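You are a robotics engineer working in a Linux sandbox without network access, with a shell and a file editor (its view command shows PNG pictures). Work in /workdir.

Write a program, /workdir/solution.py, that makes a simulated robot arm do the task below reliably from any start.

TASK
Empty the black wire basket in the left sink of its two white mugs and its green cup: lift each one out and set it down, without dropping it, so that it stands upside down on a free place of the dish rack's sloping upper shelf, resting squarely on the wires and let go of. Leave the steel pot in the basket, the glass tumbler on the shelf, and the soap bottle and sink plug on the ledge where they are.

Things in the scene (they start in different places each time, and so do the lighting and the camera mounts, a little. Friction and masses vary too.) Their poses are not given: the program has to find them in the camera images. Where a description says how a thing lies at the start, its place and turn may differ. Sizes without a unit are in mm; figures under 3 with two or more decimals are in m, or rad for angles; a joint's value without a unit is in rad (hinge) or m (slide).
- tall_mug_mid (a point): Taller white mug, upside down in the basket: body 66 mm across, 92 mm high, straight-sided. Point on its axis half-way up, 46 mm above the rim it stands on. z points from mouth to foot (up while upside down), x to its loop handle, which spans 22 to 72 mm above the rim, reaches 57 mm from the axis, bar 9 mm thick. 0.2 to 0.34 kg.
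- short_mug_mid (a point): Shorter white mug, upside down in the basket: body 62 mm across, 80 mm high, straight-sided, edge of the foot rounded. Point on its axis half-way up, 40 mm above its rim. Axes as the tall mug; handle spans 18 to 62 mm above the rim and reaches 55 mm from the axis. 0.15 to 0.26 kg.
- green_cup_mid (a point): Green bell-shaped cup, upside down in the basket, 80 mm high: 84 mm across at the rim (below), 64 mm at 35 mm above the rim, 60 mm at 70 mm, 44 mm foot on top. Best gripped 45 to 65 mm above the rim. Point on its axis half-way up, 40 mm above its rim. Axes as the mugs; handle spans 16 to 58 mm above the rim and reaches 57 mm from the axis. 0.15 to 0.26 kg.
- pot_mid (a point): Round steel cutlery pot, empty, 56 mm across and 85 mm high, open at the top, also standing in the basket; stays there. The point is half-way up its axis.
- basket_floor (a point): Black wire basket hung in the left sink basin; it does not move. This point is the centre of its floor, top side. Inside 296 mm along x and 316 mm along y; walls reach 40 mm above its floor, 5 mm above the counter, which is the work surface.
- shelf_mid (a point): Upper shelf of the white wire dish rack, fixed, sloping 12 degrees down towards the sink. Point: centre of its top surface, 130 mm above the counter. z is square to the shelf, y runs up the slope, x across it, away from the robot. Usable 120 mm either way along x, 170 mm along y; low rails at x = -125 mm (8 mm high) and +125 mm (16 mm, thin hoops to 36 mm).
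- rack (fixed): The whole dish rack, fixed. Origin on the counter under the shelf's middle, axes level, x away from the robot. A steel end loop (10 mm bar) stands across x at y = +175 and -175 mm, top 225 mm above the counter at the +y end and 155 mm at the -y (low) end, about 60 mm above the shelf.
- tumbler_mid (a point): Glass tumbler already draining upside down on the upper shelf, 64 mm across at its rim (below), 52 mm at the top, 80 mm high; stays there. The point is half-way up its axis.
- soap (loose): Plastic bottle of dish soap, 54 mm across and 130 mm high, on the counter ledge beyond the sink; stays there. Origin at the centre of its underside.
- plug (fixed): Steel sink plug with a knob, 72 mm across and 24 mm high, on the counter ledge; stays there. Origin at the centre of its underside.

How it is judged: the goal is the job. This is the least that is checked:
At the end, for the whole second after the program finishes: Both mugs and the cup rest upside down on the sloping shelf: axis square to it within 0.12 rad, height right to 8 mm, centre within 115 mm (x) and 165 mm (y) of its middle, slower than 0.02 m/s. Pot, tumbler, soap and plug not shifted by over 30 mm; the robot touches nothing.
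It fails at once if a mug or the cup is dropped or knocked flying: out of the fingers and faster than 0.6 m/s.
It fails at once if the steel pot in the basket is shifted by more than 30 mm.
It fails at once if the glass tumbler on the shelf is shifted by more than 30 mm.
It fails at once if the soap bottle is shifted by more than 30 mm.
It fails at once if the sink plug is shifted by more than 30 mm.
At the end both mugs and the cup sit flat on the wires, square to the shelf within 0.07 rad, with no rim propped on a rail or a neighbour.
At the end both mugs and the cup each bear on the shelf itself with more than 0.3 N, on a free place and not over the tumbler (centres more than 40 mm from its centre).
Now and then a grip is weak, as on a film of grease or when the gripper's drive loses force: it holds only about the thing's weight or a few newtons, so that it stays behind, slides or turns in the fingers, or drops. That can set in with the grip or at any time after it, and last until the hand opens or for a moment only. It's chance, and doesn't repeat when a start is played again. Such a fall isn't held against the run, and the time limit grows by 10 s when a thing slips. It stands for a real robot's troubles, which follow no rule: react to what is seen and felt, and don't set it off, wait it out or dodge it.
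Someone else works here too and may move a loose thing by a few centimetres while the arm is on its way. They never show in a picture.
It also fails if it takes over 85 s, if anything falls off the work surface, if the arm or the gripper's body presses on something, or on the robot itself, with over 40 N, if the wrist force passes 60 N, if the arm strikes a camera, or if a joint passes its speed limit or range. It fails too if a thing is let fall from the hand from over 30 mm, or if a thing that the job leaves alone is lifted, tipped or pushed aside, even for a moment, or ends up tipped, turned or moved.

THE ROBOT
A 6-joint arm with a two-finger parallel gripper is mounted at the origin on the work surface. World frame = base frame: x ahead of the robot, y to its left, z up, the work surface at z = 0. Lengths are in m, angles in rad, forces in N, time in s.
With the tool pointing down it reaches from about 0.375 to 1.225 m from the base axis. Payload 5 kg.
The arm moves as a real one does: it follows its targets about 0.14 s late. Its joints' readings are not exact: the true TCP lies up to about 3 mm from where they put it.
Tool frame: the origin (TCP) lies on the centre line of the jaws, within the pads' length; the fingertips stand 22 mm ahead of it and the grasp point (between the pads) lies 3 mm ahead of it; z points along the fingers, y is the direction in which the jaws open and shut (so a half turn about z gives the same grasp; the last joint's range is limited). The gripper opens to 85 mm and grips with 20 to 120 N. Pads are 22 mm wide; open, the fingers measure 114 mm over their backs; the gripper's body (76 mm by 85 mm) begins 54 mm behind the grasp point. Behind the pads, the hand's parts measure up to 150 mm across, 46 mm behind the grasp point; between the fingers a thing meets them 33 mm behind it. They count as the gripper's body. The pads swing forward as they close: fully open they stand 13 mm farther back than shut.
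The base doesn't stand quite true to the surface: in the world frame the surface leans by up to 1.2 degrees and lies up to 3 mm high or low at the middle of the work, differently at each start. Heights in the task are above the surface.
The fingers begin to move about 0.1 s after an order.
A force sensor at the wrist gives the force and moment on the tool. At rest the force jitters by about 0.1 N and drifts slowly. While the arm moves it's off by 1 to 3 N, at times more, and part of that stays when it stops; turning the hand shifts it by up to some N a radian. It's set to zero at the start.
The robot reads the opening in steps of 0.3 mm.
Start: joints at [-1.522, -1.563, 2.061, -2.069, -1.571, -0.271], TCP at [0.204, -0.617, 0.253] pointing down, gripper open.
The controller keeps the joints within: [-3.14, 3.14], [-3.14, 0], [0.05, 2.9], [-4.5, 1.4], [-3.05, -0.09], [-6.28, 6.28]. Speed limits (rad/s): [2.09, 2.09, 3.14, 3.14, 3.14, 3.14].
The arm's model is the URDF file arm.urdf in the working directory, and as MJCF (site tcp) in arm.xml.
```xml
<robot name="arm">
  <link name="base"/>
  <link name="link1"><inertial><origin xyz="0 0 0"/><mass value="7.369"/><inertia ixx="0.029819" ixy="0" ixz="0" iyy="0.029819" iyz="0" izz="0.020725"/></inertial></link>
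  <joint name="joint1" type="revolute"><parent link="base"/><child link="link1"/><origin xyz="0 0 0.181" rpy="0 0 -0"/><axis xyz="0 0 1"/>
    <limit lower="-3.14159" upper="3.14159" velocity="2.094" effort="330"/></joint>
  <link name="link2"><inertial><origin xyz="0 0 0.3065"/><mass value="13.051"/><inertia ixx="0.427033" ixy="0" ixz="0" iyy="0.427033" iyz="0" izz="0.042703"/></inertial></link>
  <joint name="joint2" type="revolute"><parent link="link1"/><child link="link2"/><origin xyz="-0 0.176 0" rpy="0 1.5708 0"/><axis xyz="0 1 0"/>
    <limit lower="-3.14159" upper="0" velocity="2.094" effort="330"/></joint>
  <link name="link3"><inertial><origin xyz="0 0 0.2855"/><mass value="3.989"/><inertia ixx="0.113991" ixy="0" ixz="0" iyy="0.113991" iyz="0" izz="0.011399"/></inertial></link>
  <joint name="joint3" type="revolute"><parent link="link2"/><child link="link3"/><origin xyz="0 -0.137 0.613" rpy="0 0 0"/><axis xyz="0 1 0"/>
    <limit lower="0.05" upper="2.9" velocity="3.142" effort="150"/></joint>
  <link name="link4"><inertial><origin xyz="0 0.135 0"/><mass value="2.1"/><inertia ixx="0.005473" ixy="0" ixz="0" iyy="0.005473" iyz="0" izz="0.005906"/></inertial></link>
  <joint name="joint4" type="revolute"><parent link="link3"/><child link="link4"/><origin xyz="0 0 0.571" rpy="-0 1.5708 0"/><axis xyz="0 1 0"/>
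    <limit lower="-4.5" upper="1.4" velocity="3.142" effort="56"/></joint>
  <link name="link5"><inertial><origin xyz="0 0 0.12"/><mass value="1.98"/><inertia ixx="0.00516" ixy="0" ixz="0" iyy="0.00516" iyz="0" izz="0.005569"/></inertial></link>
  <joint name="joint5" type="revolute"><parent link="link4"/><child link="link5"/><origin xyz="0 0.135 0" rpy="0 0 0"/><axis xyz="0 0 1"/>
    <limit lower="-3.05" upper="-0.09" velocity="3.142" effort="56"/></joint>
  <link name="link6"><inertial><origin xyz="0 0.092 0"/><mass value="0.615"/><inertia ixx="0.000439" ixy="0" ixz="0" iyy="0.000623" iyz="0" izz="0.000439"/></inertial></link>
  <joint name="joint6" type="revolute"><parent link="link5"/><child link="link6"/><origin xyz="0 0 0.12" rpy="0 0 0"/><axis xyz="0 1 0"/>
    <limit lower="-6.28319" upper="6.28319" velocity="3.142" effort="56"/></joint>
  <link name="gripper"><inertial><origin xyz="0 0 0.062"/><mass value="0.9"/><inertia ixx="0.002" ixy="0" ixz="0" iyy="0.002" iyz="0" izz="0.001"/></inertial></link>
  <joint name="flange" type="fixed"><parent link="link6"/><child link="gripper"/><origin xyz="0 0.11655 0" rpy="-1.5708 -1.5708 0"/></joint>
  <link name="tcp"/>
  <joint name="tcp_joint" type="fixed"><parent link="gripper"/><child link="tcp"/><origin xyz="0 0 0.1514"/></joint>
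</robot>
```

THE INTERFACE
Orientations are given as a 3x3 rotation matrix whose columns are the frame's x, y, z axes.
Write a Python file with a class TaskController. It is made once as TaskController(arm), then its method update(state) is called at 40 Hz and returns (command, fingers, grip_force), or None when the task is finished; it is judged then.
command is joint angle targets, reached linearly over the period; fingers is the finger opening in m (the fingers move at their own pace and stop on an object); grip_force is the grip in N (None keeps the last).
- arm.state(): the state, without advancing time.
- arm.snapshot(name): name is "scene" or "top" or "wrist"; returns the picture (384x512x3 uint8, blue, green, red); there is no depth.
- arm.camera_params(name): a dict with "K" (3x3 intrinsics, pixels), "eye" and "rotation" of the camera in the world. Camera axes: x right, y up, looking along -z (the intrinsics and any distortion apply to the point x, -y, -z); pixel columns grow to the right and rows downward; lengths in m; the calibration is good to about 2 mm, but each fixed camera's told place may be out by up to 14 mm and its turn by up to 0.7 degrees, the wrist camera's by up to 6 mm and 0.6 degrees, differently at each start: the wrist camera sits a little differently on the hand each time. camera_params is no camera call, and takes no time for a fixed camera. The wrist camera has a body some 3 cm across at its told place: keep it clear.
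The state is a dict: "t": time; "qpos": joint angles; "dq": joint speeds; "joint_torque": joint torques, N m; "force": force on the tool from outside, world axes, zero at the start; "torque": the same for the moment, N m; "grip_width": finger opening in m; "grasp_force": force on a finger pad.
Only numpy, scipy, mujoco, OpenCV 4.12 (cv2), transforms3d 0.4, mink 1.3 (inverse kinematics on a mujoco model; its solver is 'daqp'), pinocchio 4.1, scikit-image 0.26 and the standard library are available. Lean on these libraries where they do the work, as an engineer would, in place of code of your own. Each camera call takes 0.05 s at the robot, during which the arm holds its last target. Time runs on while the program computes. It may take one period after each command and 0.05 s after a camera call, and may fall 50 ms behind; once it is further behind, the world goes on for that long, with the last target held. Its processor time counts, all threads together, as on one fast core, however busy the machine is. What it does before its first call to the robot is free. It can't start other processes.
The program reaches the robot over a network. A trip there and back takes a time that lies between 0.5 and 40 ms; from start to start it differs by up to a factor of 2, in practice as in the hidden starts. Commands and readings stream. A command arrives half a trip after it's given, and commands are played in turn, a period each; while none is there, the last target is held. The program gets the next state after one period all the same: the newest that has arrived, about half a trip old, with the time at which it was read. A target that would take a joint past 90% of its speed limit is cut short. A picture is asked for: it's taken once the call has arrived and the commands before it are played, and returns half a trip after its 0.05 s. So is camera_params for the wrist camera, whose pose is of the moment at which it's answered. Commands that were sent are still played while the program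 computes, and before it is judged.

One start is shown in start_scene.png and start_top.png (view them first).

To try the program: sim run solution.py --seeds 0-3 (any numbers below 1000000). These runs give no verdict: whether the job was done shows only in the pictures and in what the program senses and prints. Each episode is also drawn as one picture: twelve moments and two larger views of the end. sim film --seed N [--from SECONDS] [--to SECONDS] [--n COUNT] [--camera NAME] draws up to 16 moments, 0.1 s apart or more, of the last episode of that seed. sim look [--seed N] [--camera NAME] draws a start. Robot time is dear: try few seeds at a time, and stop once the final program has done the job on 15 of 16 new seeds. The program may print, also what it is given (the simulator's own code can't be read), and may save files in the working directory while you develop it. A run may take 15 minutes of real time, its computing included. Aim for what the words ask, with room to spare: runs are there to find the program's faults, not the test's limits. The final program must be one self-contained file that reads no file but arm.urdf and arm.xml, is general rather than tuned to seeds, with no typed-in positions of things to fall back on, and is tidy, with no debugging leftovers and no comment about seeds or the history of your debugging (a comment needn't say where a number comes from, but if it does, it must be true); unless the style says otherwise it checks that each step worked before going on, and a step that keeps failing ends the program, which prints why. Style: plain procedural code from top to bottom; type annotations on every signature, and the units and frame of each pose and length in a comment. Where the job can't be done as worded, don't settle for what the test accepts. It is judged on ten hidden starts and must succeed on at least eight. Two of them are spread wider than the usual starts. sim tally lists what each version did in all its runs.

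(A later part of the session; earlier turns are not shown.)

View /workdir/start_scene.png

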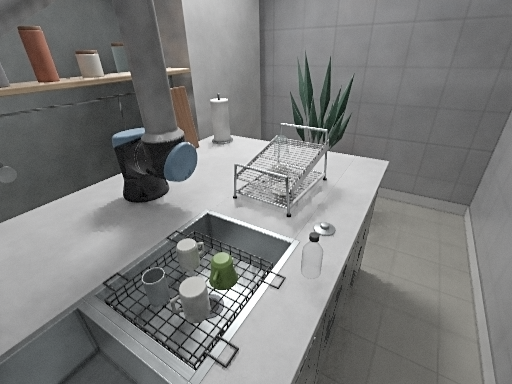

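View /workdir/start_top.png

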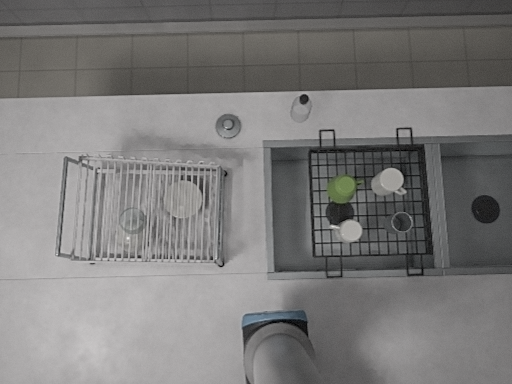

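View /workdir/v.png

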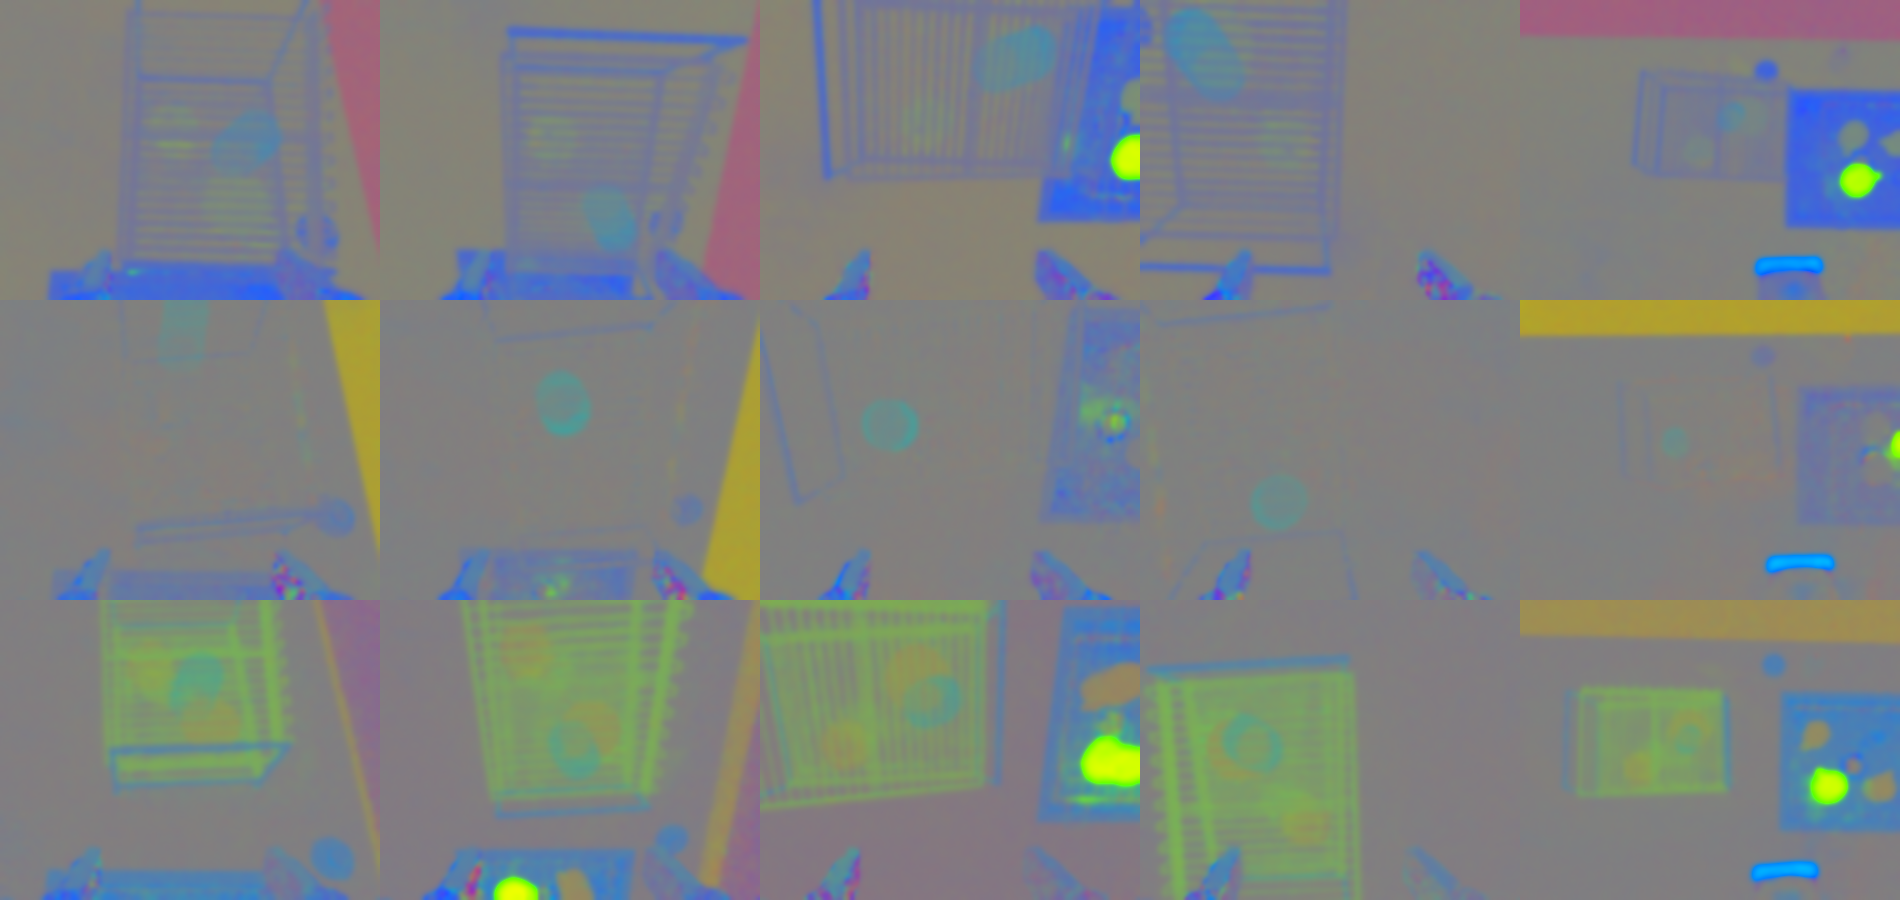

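```bash
cd /workdir; rm pics/look_*; for s in $(seq 10 29); do sim look --seed $s --camera top; done | tail -1; python - <<'E'
import cv2,glob,numpy as np,re
f=sorted(glob.glob('pics/look_*'),key=lambda s:int(re.findall(r'\d+',s)[0]))
I=[cv2.imread(x)[50:330] for x in f]
cv2.imwrite('v.png',np.vstack([np.hstack(I[i:i+4]) for i in range(0,20,4)]))
E
```

View /workdir/v.png

```text
picture: /workdir/pics/look_24.png
```

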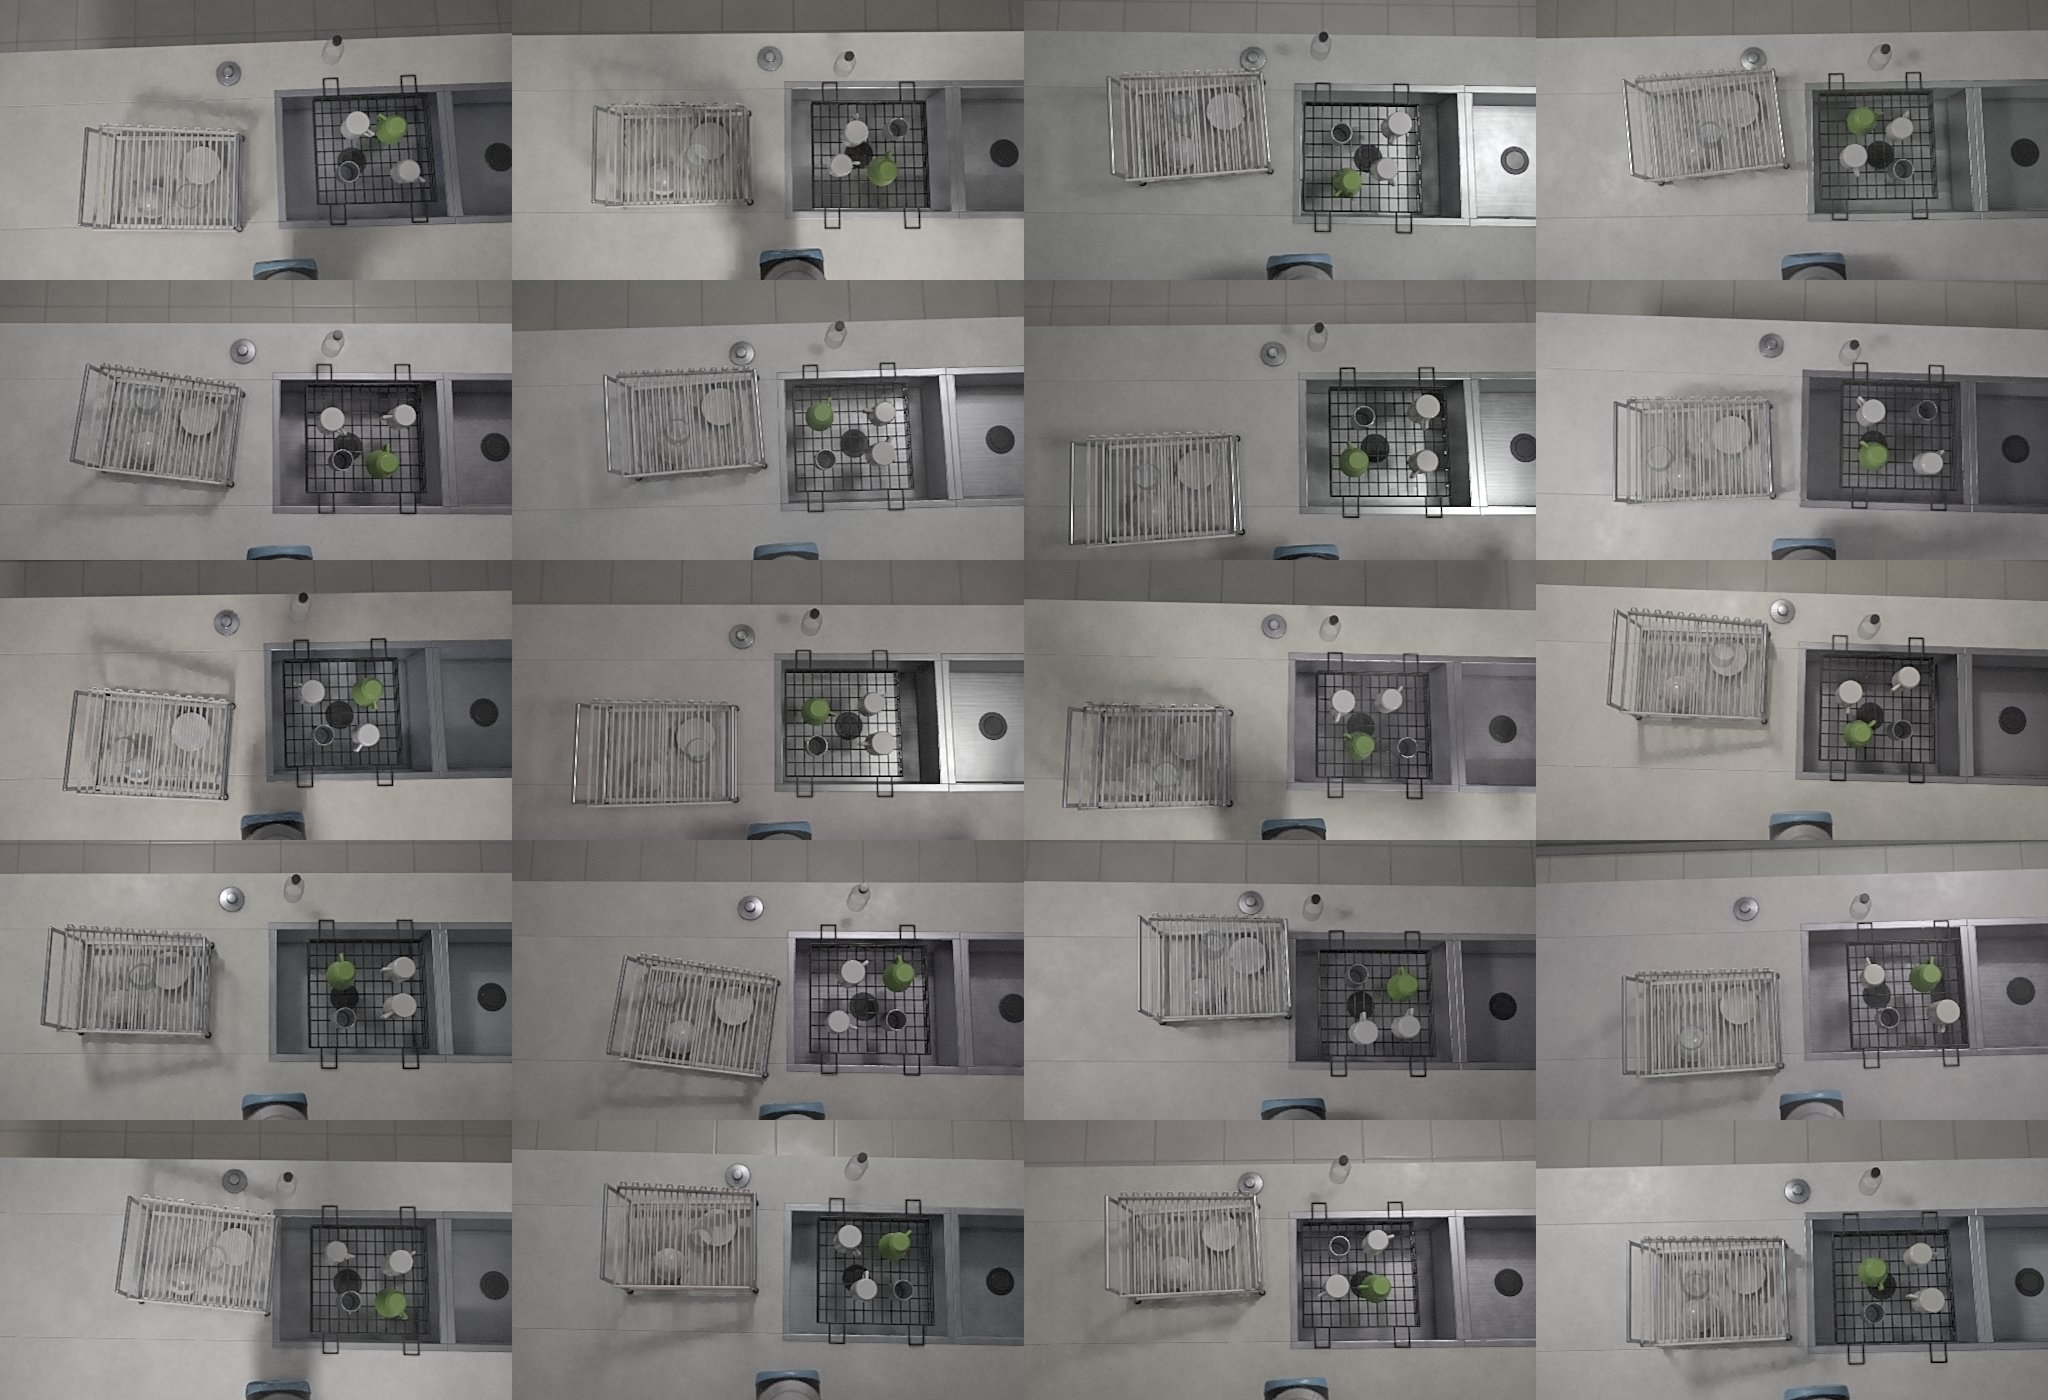

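```bash
cd /workdir; cat > v3.py <<'E'
import pickle,glob,cv2,numpy as np,sys
def proj(c,P):
    q=(P-c['eye'])@c['rotation']*[1,-1,-1]; q=q@c['K'].T; return q[...,:2]/q[...,2:]
def ortho(im,c,o,ex,ey,n=500,s=.001):
    a=(np.arange(n)-n/2)*s
    P=o+a[None,:,None]*ex+a[:,None,None]*ey
    uv=proj(c,P).astype(np.float32); r=cv2.remap(im,uv,None,cv2.INTER_CUBIC)
    for k in range(0,n,50): r[k,:8]=(0,0,255); r[:8,k]=(0,0,255)
    return r
o=pickle.load(open(sorted(glob.glob('d/p1*'))[1],'rb'))
X,Y,Z=np.eye(3)
ey=np.array([0,np.cos(.2094),np.sin(.2094)])
r1=[ortho(*o['views'][k][:2],np.array([.52,-.22,z]),X,Y) for k,z in ((0,-.035),(0,.003),(2,.003))]+[ortho(*o['top'],np.array([.52,-.22,.003]),X,Y)]
r2=[ortho(*o['views'][k][:2],np.array([.55,.31,.13]),X,ey) for k in (4,5,7)]+[ortho(*o['top'],np.array([.55,.31,.13]),X,ey)]
cv2.imwrite('v.png',np.vstack([np.hstack(r1),np.hstack(r2)]))
E
python v3.py
```

View /workdir/v.png

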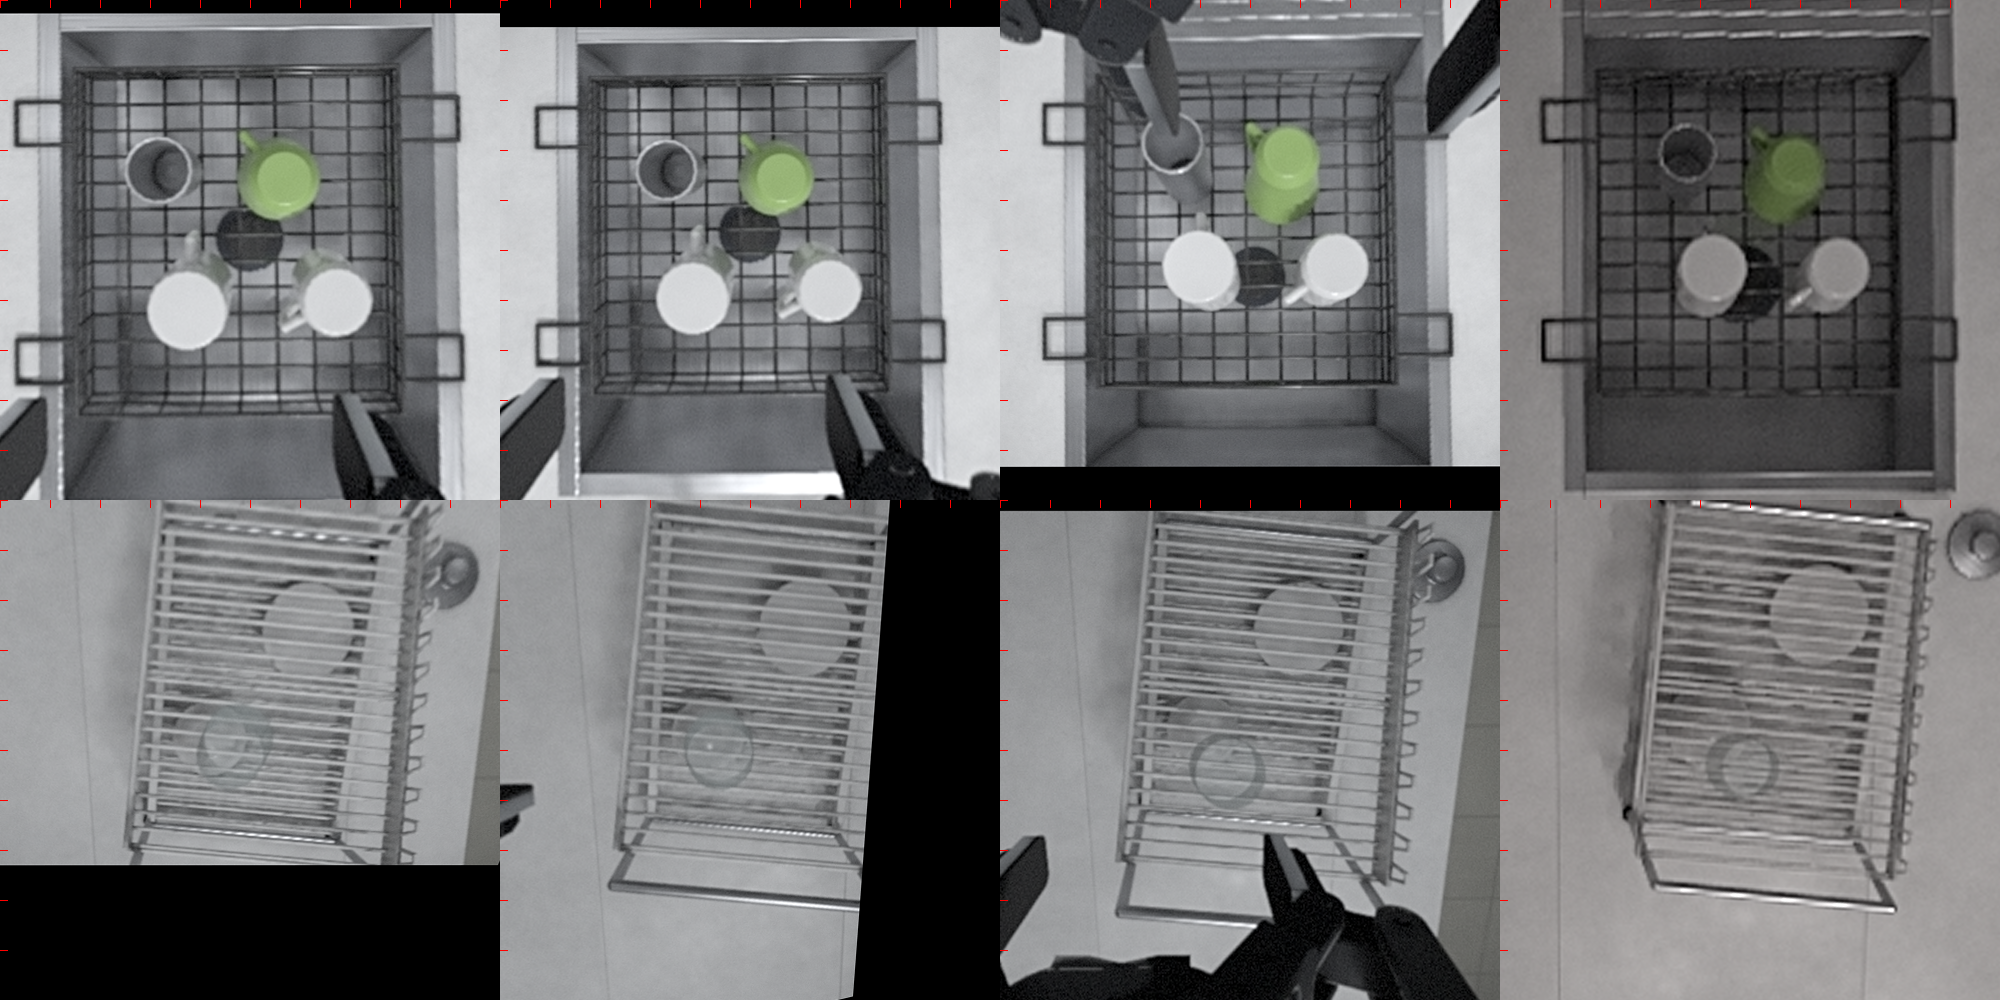

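```bash
cd /workdir; cat > m0.py <<'E'
import pickle,glob,cv2,numpy as np,sys
from scipy.optimize import least_squares
from scipy.spatial.transform import Rotation as Rot
np.set_printoptions(precision=4,suppress=True,linewidth=150)
def proj(c,P,x):
    R=c['rotation']; e=c['eye']+R@x[:3]; R=R@Rot.from_rotvec(x[3:6]).as_matrix()
    q=(P-e)@R*[1,-1,-1]; q=q[...,:2]/q[...,2:]; q=q*(1+x[12]*(q**2).sum(-1,keepdims=True))*(1+x[13])
    return q*c['K'][0,0]+c['K'][:2,2]
def model(x):
    S=[]
    for i in range(-3,4): S.append([[i*x[14],-.15,0],[i*x[14],.15,0]])
    for i in np.arange(-5.5,6): S.append([[-.14,i*x[15],0],[.14,i*x[15],0]])
    for s in (-1,1):
        for t in (-1,1):
            S+= [[[s*.16,t*x[16],x[19]],[s*.2,t*x[16],x[19]]],[[s*.16,t*x[17],x[19]],[s*.2,t*x[17],x[19]]],[[s*x[18],t*.092,x[19]],[s*x[18],t*.128,x[19]]]]
    S=np.array(S);a=np.linspace(0,1,16)[None,:,None]
    P=S[:,:1]*(1-a)+S[:,1:]*a;T=np.broadcast_to(S[:,1:]-S[:,:1],P.shape)
    R=Rot.from_rotvec(x[9:12]).as_matrix()
    return P.reshape(-1,3)@R.T+x[6:9],T.reshape(-1,3)@R.T
vis=[]
for f in sorted(glob.glob('d/p1*')):
    o=pickle.load(open(f,'rb'));V=o['views'][:3]
    D=[]
    for v in V:
        g=np.log(v[0].astype(np.float32).mean(2)+10);d=cv2.GaussianBlur(g,(0,0),2.)-cv2.GaussianBlur(g,(0,0),.8);d[245:]=0;D.append(d)
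    x=np.r_[np.zeros(6),.52,-.25,-.036,np.zeros(5),.0375,.0246,.089,.131,.205,.04]
    best=-9
    P,T=model(x)
    for dx in np.arange(-.03,.03,.003):
      for dy in np.arange(-.1,.1,.003):
        s=cv2.remap(D[0],proj(V[0][1],P+[dx,dy,0],x).astype(np.float32)[None],None,1).mean()
        if s>best:best=s;b=(dx,dy)
    x[6:8]+=b
    x0=x.copy();sig=np.r_[[.004]*3,[.006]*3,.1,.1,.01,.02,.02,.1,.1,.01,[.003]*5,.003]
    for reach in (8,6,4,3,2,2):
        obs=[];P,T=model(x)
        for v,d in zip(V,D):
            u=proj(v[1],P,x);t=proj(v[1],P+T*.001,x)-u;n=t[:,::-1]*[1,-1];n/=np.linalg.norm(n,axis=1,keepdims=True)
            s=np.arange(-reach,reach+.01,.125);r=cv2.remap(d,(u[:,None]+s[None,:,None]*n[:,None]).astype(np.float32),None,cv2.INTER_CUBIC)
            k=r.argmax(1);ok=(r.max(1)>.06)&(k>0)&(k<len(s)-1)
            obs.append((u+s[k,None]*n,n,ok))
        def res(x):
            P,_=model(x)
            return np.concatenate([((proj(v[1],P,x)-u)*n).sum(1)[ok] for v,(u,n,ok) in zip(V,obs)]+[(x-x0)/sig])
        r=least_squares(res,x,loss='soft_l1',f_scale=.5,x_scale=sig);x=r.x
    print(x,np.median(np.abs(r.fun)))
    row=[]
    for v in V:
        im=cv2.resize(v[0][:280,70:440],None,fx=2,fy=2)
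        for u in proj(v[1],model(x)[0],x): cv2.circle(im,tuple(np.round((u-[70,0]+.5)*2-.5).astype(int)),1,(0,0,255),-1)
        row.append(im)
    vis.append(np.hstack(row))
cv2.imwrite('v.png',np.vstack(vis))
E
python m0.py
```

View /workdir/v.png

```text
[-0.0041  0.004   0.0017 -0.0002 -0.009   0.0068  0.5275 -0.243  -0.0501  0.0167 -0.0029  0.0067  0.0067 -0.0011  0.0388  0.0246  0.0911  0.1313
  0.2067  0.0505] 0.24598849119137606
[-0.0034 -0.0013 -0.0014 -0.0021 -0.0236  0.086   0.5089 -0.2379 -0.008   0.0094 -0.0052  0.078   0.0107  0.0432  0.033   0.0211  0.0788  0.1133
  0.1787  0.04  ] 0.26575943177963723
[ 0.0031  0.0021  0.0007  0.0008 -0.0018  0.0044  0.5215 -0.1693 -0.0376 -0.01    0.0119  0.0022  0.0216 -0.0026  0.0376  0.0239  0.0895  0.1289
  0.2043  0.0409] 0.21758997386671153
```

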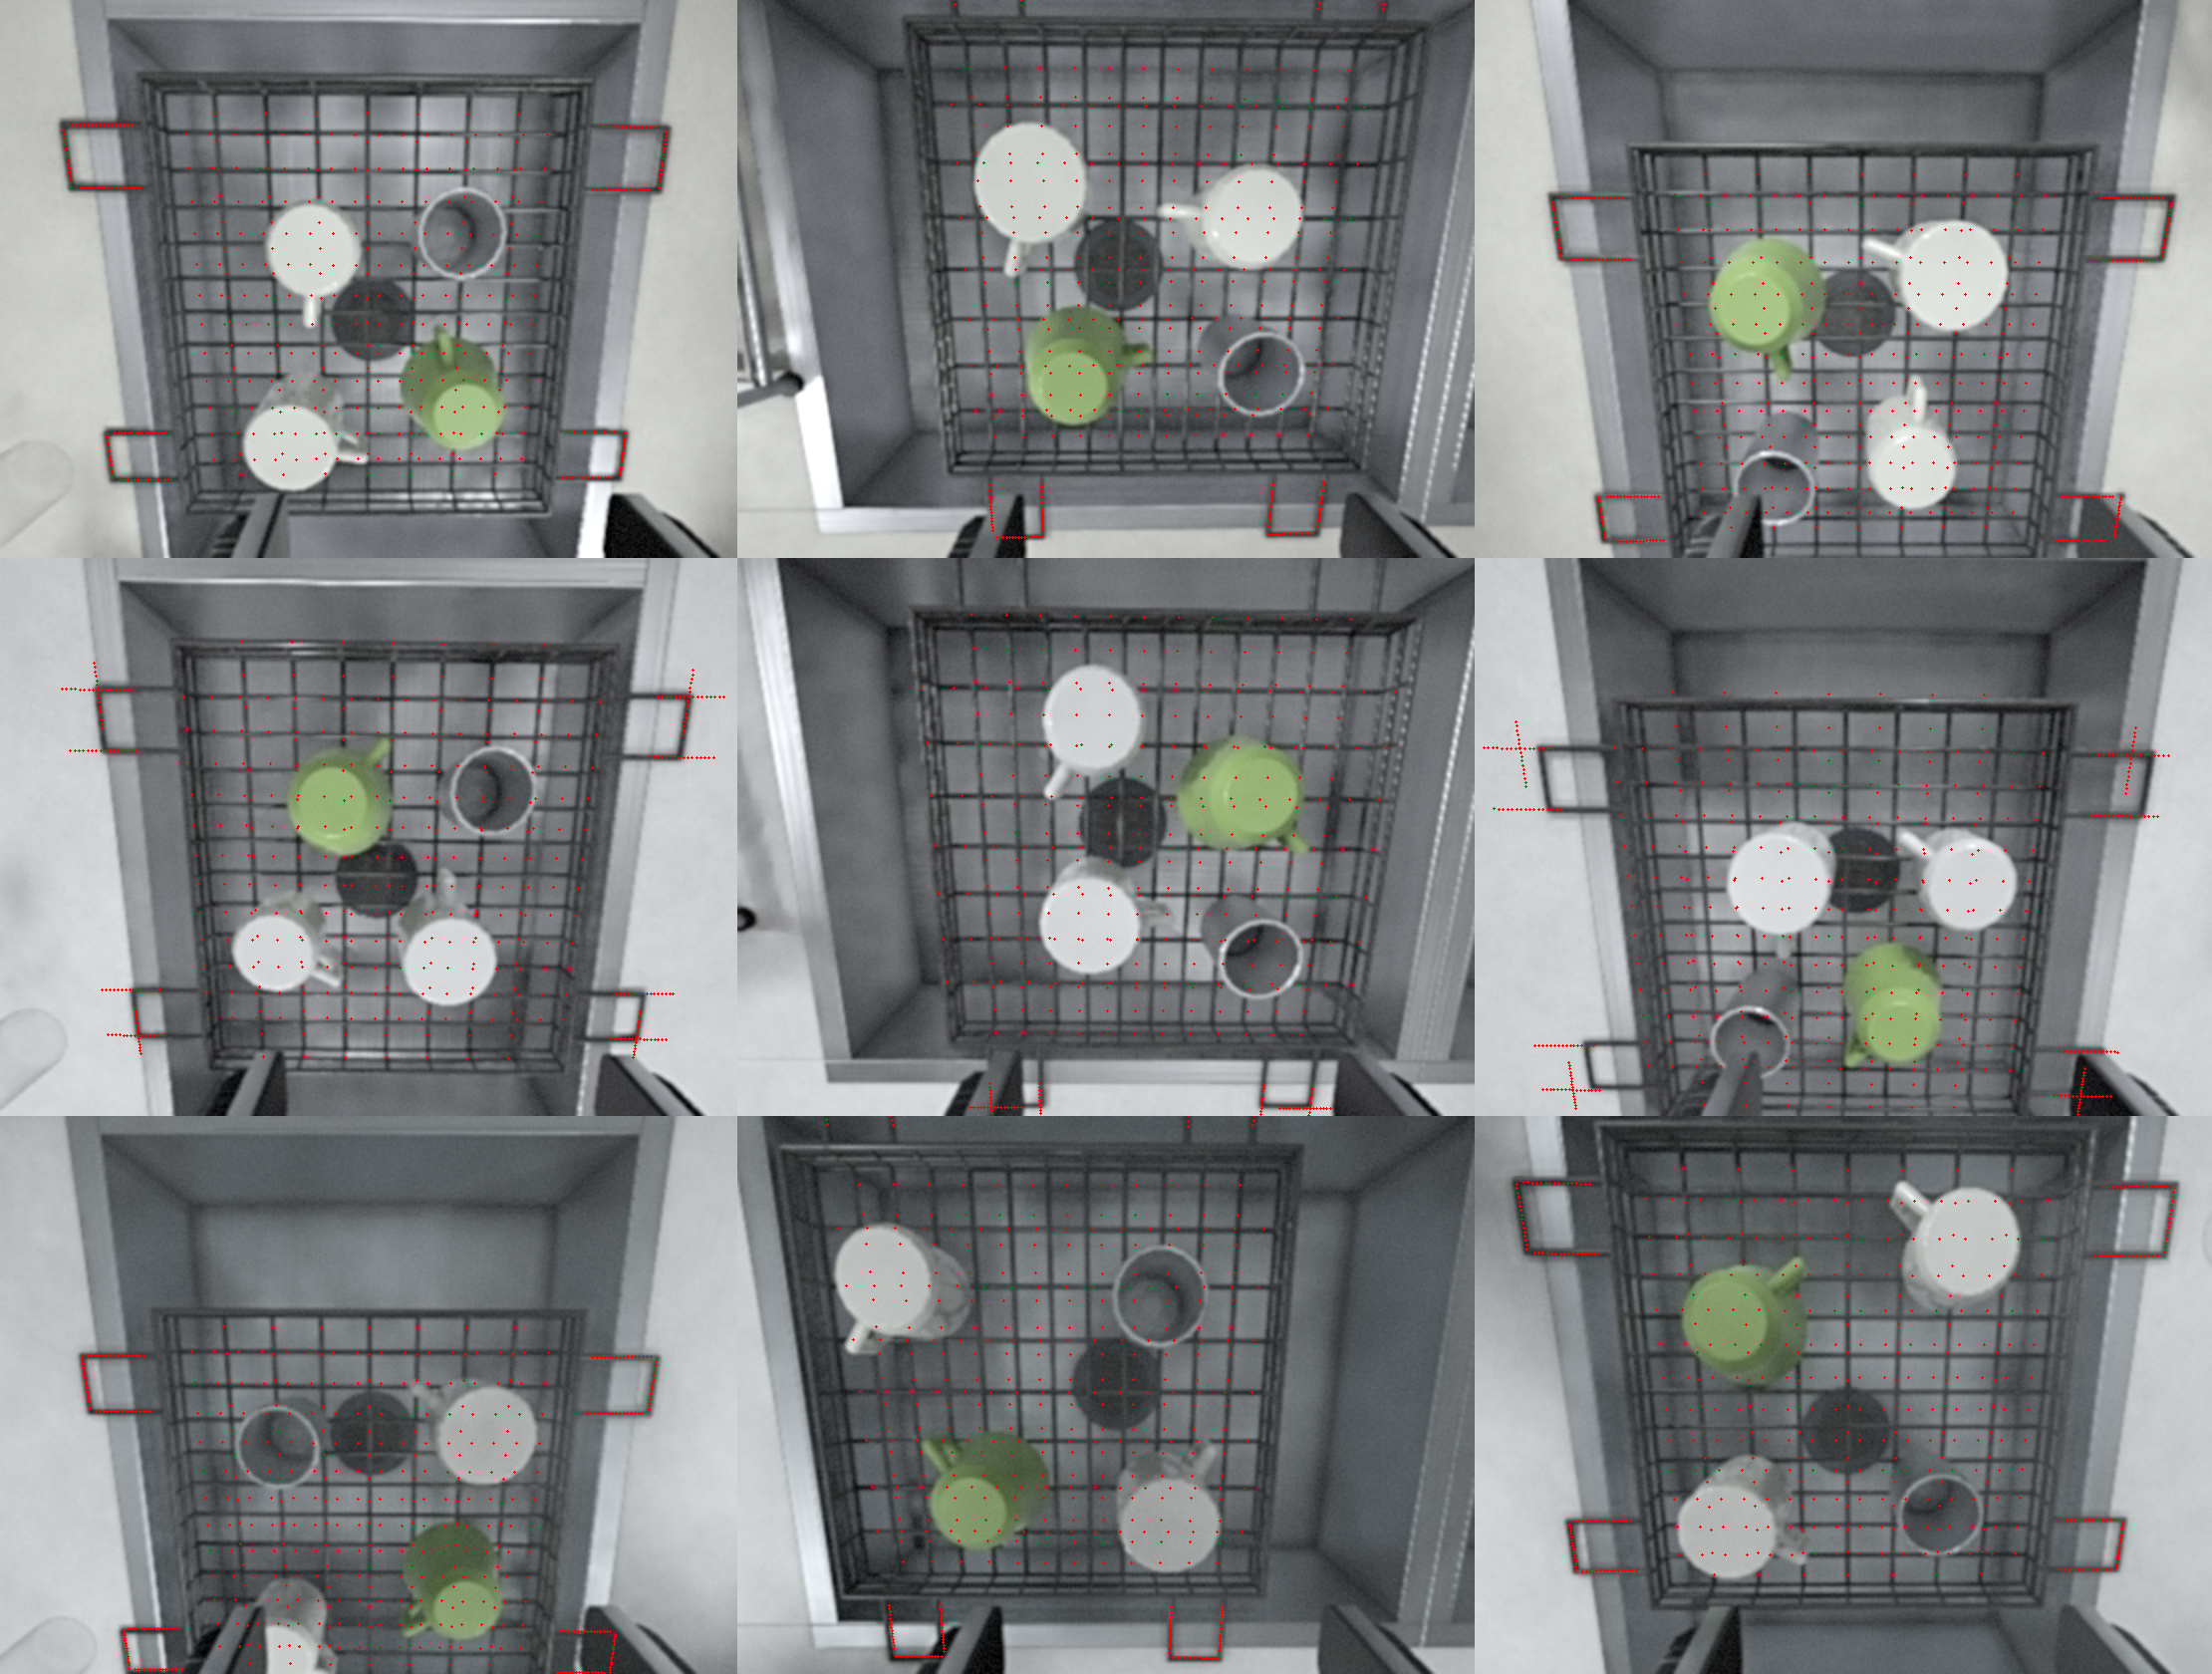

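```bash
cd /workdir; sed -e 's/^    for i in np.arange(-5.5,6).*$//' -e 's/\[.003\]\*5,.003\]/[.00001]*5,.001]/' -e 's/.089,.131,.205/.09,.13,.205/' -e 's/.1,.1,.01,.02,.02,.1,.1,.01,/.1,.1,.01,.02,.02,.1,.1,.001,/' m0.py | sed '/^    row=\[\]/,$d' > m1.py; cat >> m1.py <<'E'
    from scipy.signal import find_peaks
    R=Rot.from_rotvec(x[9:12]).as_matrix();a=np.arange(-.17,.17,.00025)
    G=np.stack([*np.meshgrid(a,a),np.zeros((len(a),)*2)],-1)@R.T+x[6:9]
    I=sum(cv2.remap(d,proj(v[1],G,x).astype(np.float32),None,2) for v,d in zip(V,D))
    for ax in (1,0):
        p=np.median(I,ax);print(a[find_peaks(p,height=.08,distance=20)[0]]*1000)
E
python m1.py
```

```text
[-0.0037  0.002   0.0005  0.0027 -0.0083  0.0066  0.5273 -0.2431 -0.0364  0.0124 -0.0039  0.0062 -0.0016 -0.      0.0375  0.0246  0.09    0.13
  0.205   0.0406] 0.12914386622821455
[-159.75 -133.   -106.25  -80.    -54.    -26.5     0.5    26.75   53.25  106.75  133.75  161.  ]
[-167.5  -158.25 -149.75 -137.75 -112.5   -75.25  -37.5     0.     37.5    75.    112.5   150.    157.75  166.  ]
[-0.0038  0.0052  0.0015 -0.0045 -0.0041  0.0282  0.5125 -0.2397 -0.0424  0.0158 -0.0084  0.0167 -0.0058 -0.      0.0375  0.0246  0.09    0.13
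  0.205   0.0407] 0.1292800441968002
[-160.   -132.75 -106.25  -80.    -53.5   -26.25    0.5    80.25  106.75  133.75  161.  ]
[-158.75 -150.   -112.5   -74.75  -37.25    0.     37.75   75.    112.75  150.    157.    164.  ]
[ 0.0025  0.0022  0.0004  0.0008 -0.0031  0.0031  0.5216 -0.1685 -0.0359  0.0013  0.0122  0.0013 -0.0017  0.      0.0375  0.0246  0.09    0.13
  0.205   0.0404] 0.12907089956277962
[-159.75 -133.   -106.    -78.75  -53.    -26.5     0.5    27.25   54.     80.5   106.5   133.5   160.75]
[-167.75 -158.75 -150.   -112.5   -37.5     0.     37.5    74.75  112.5   149.75  158.75]
```

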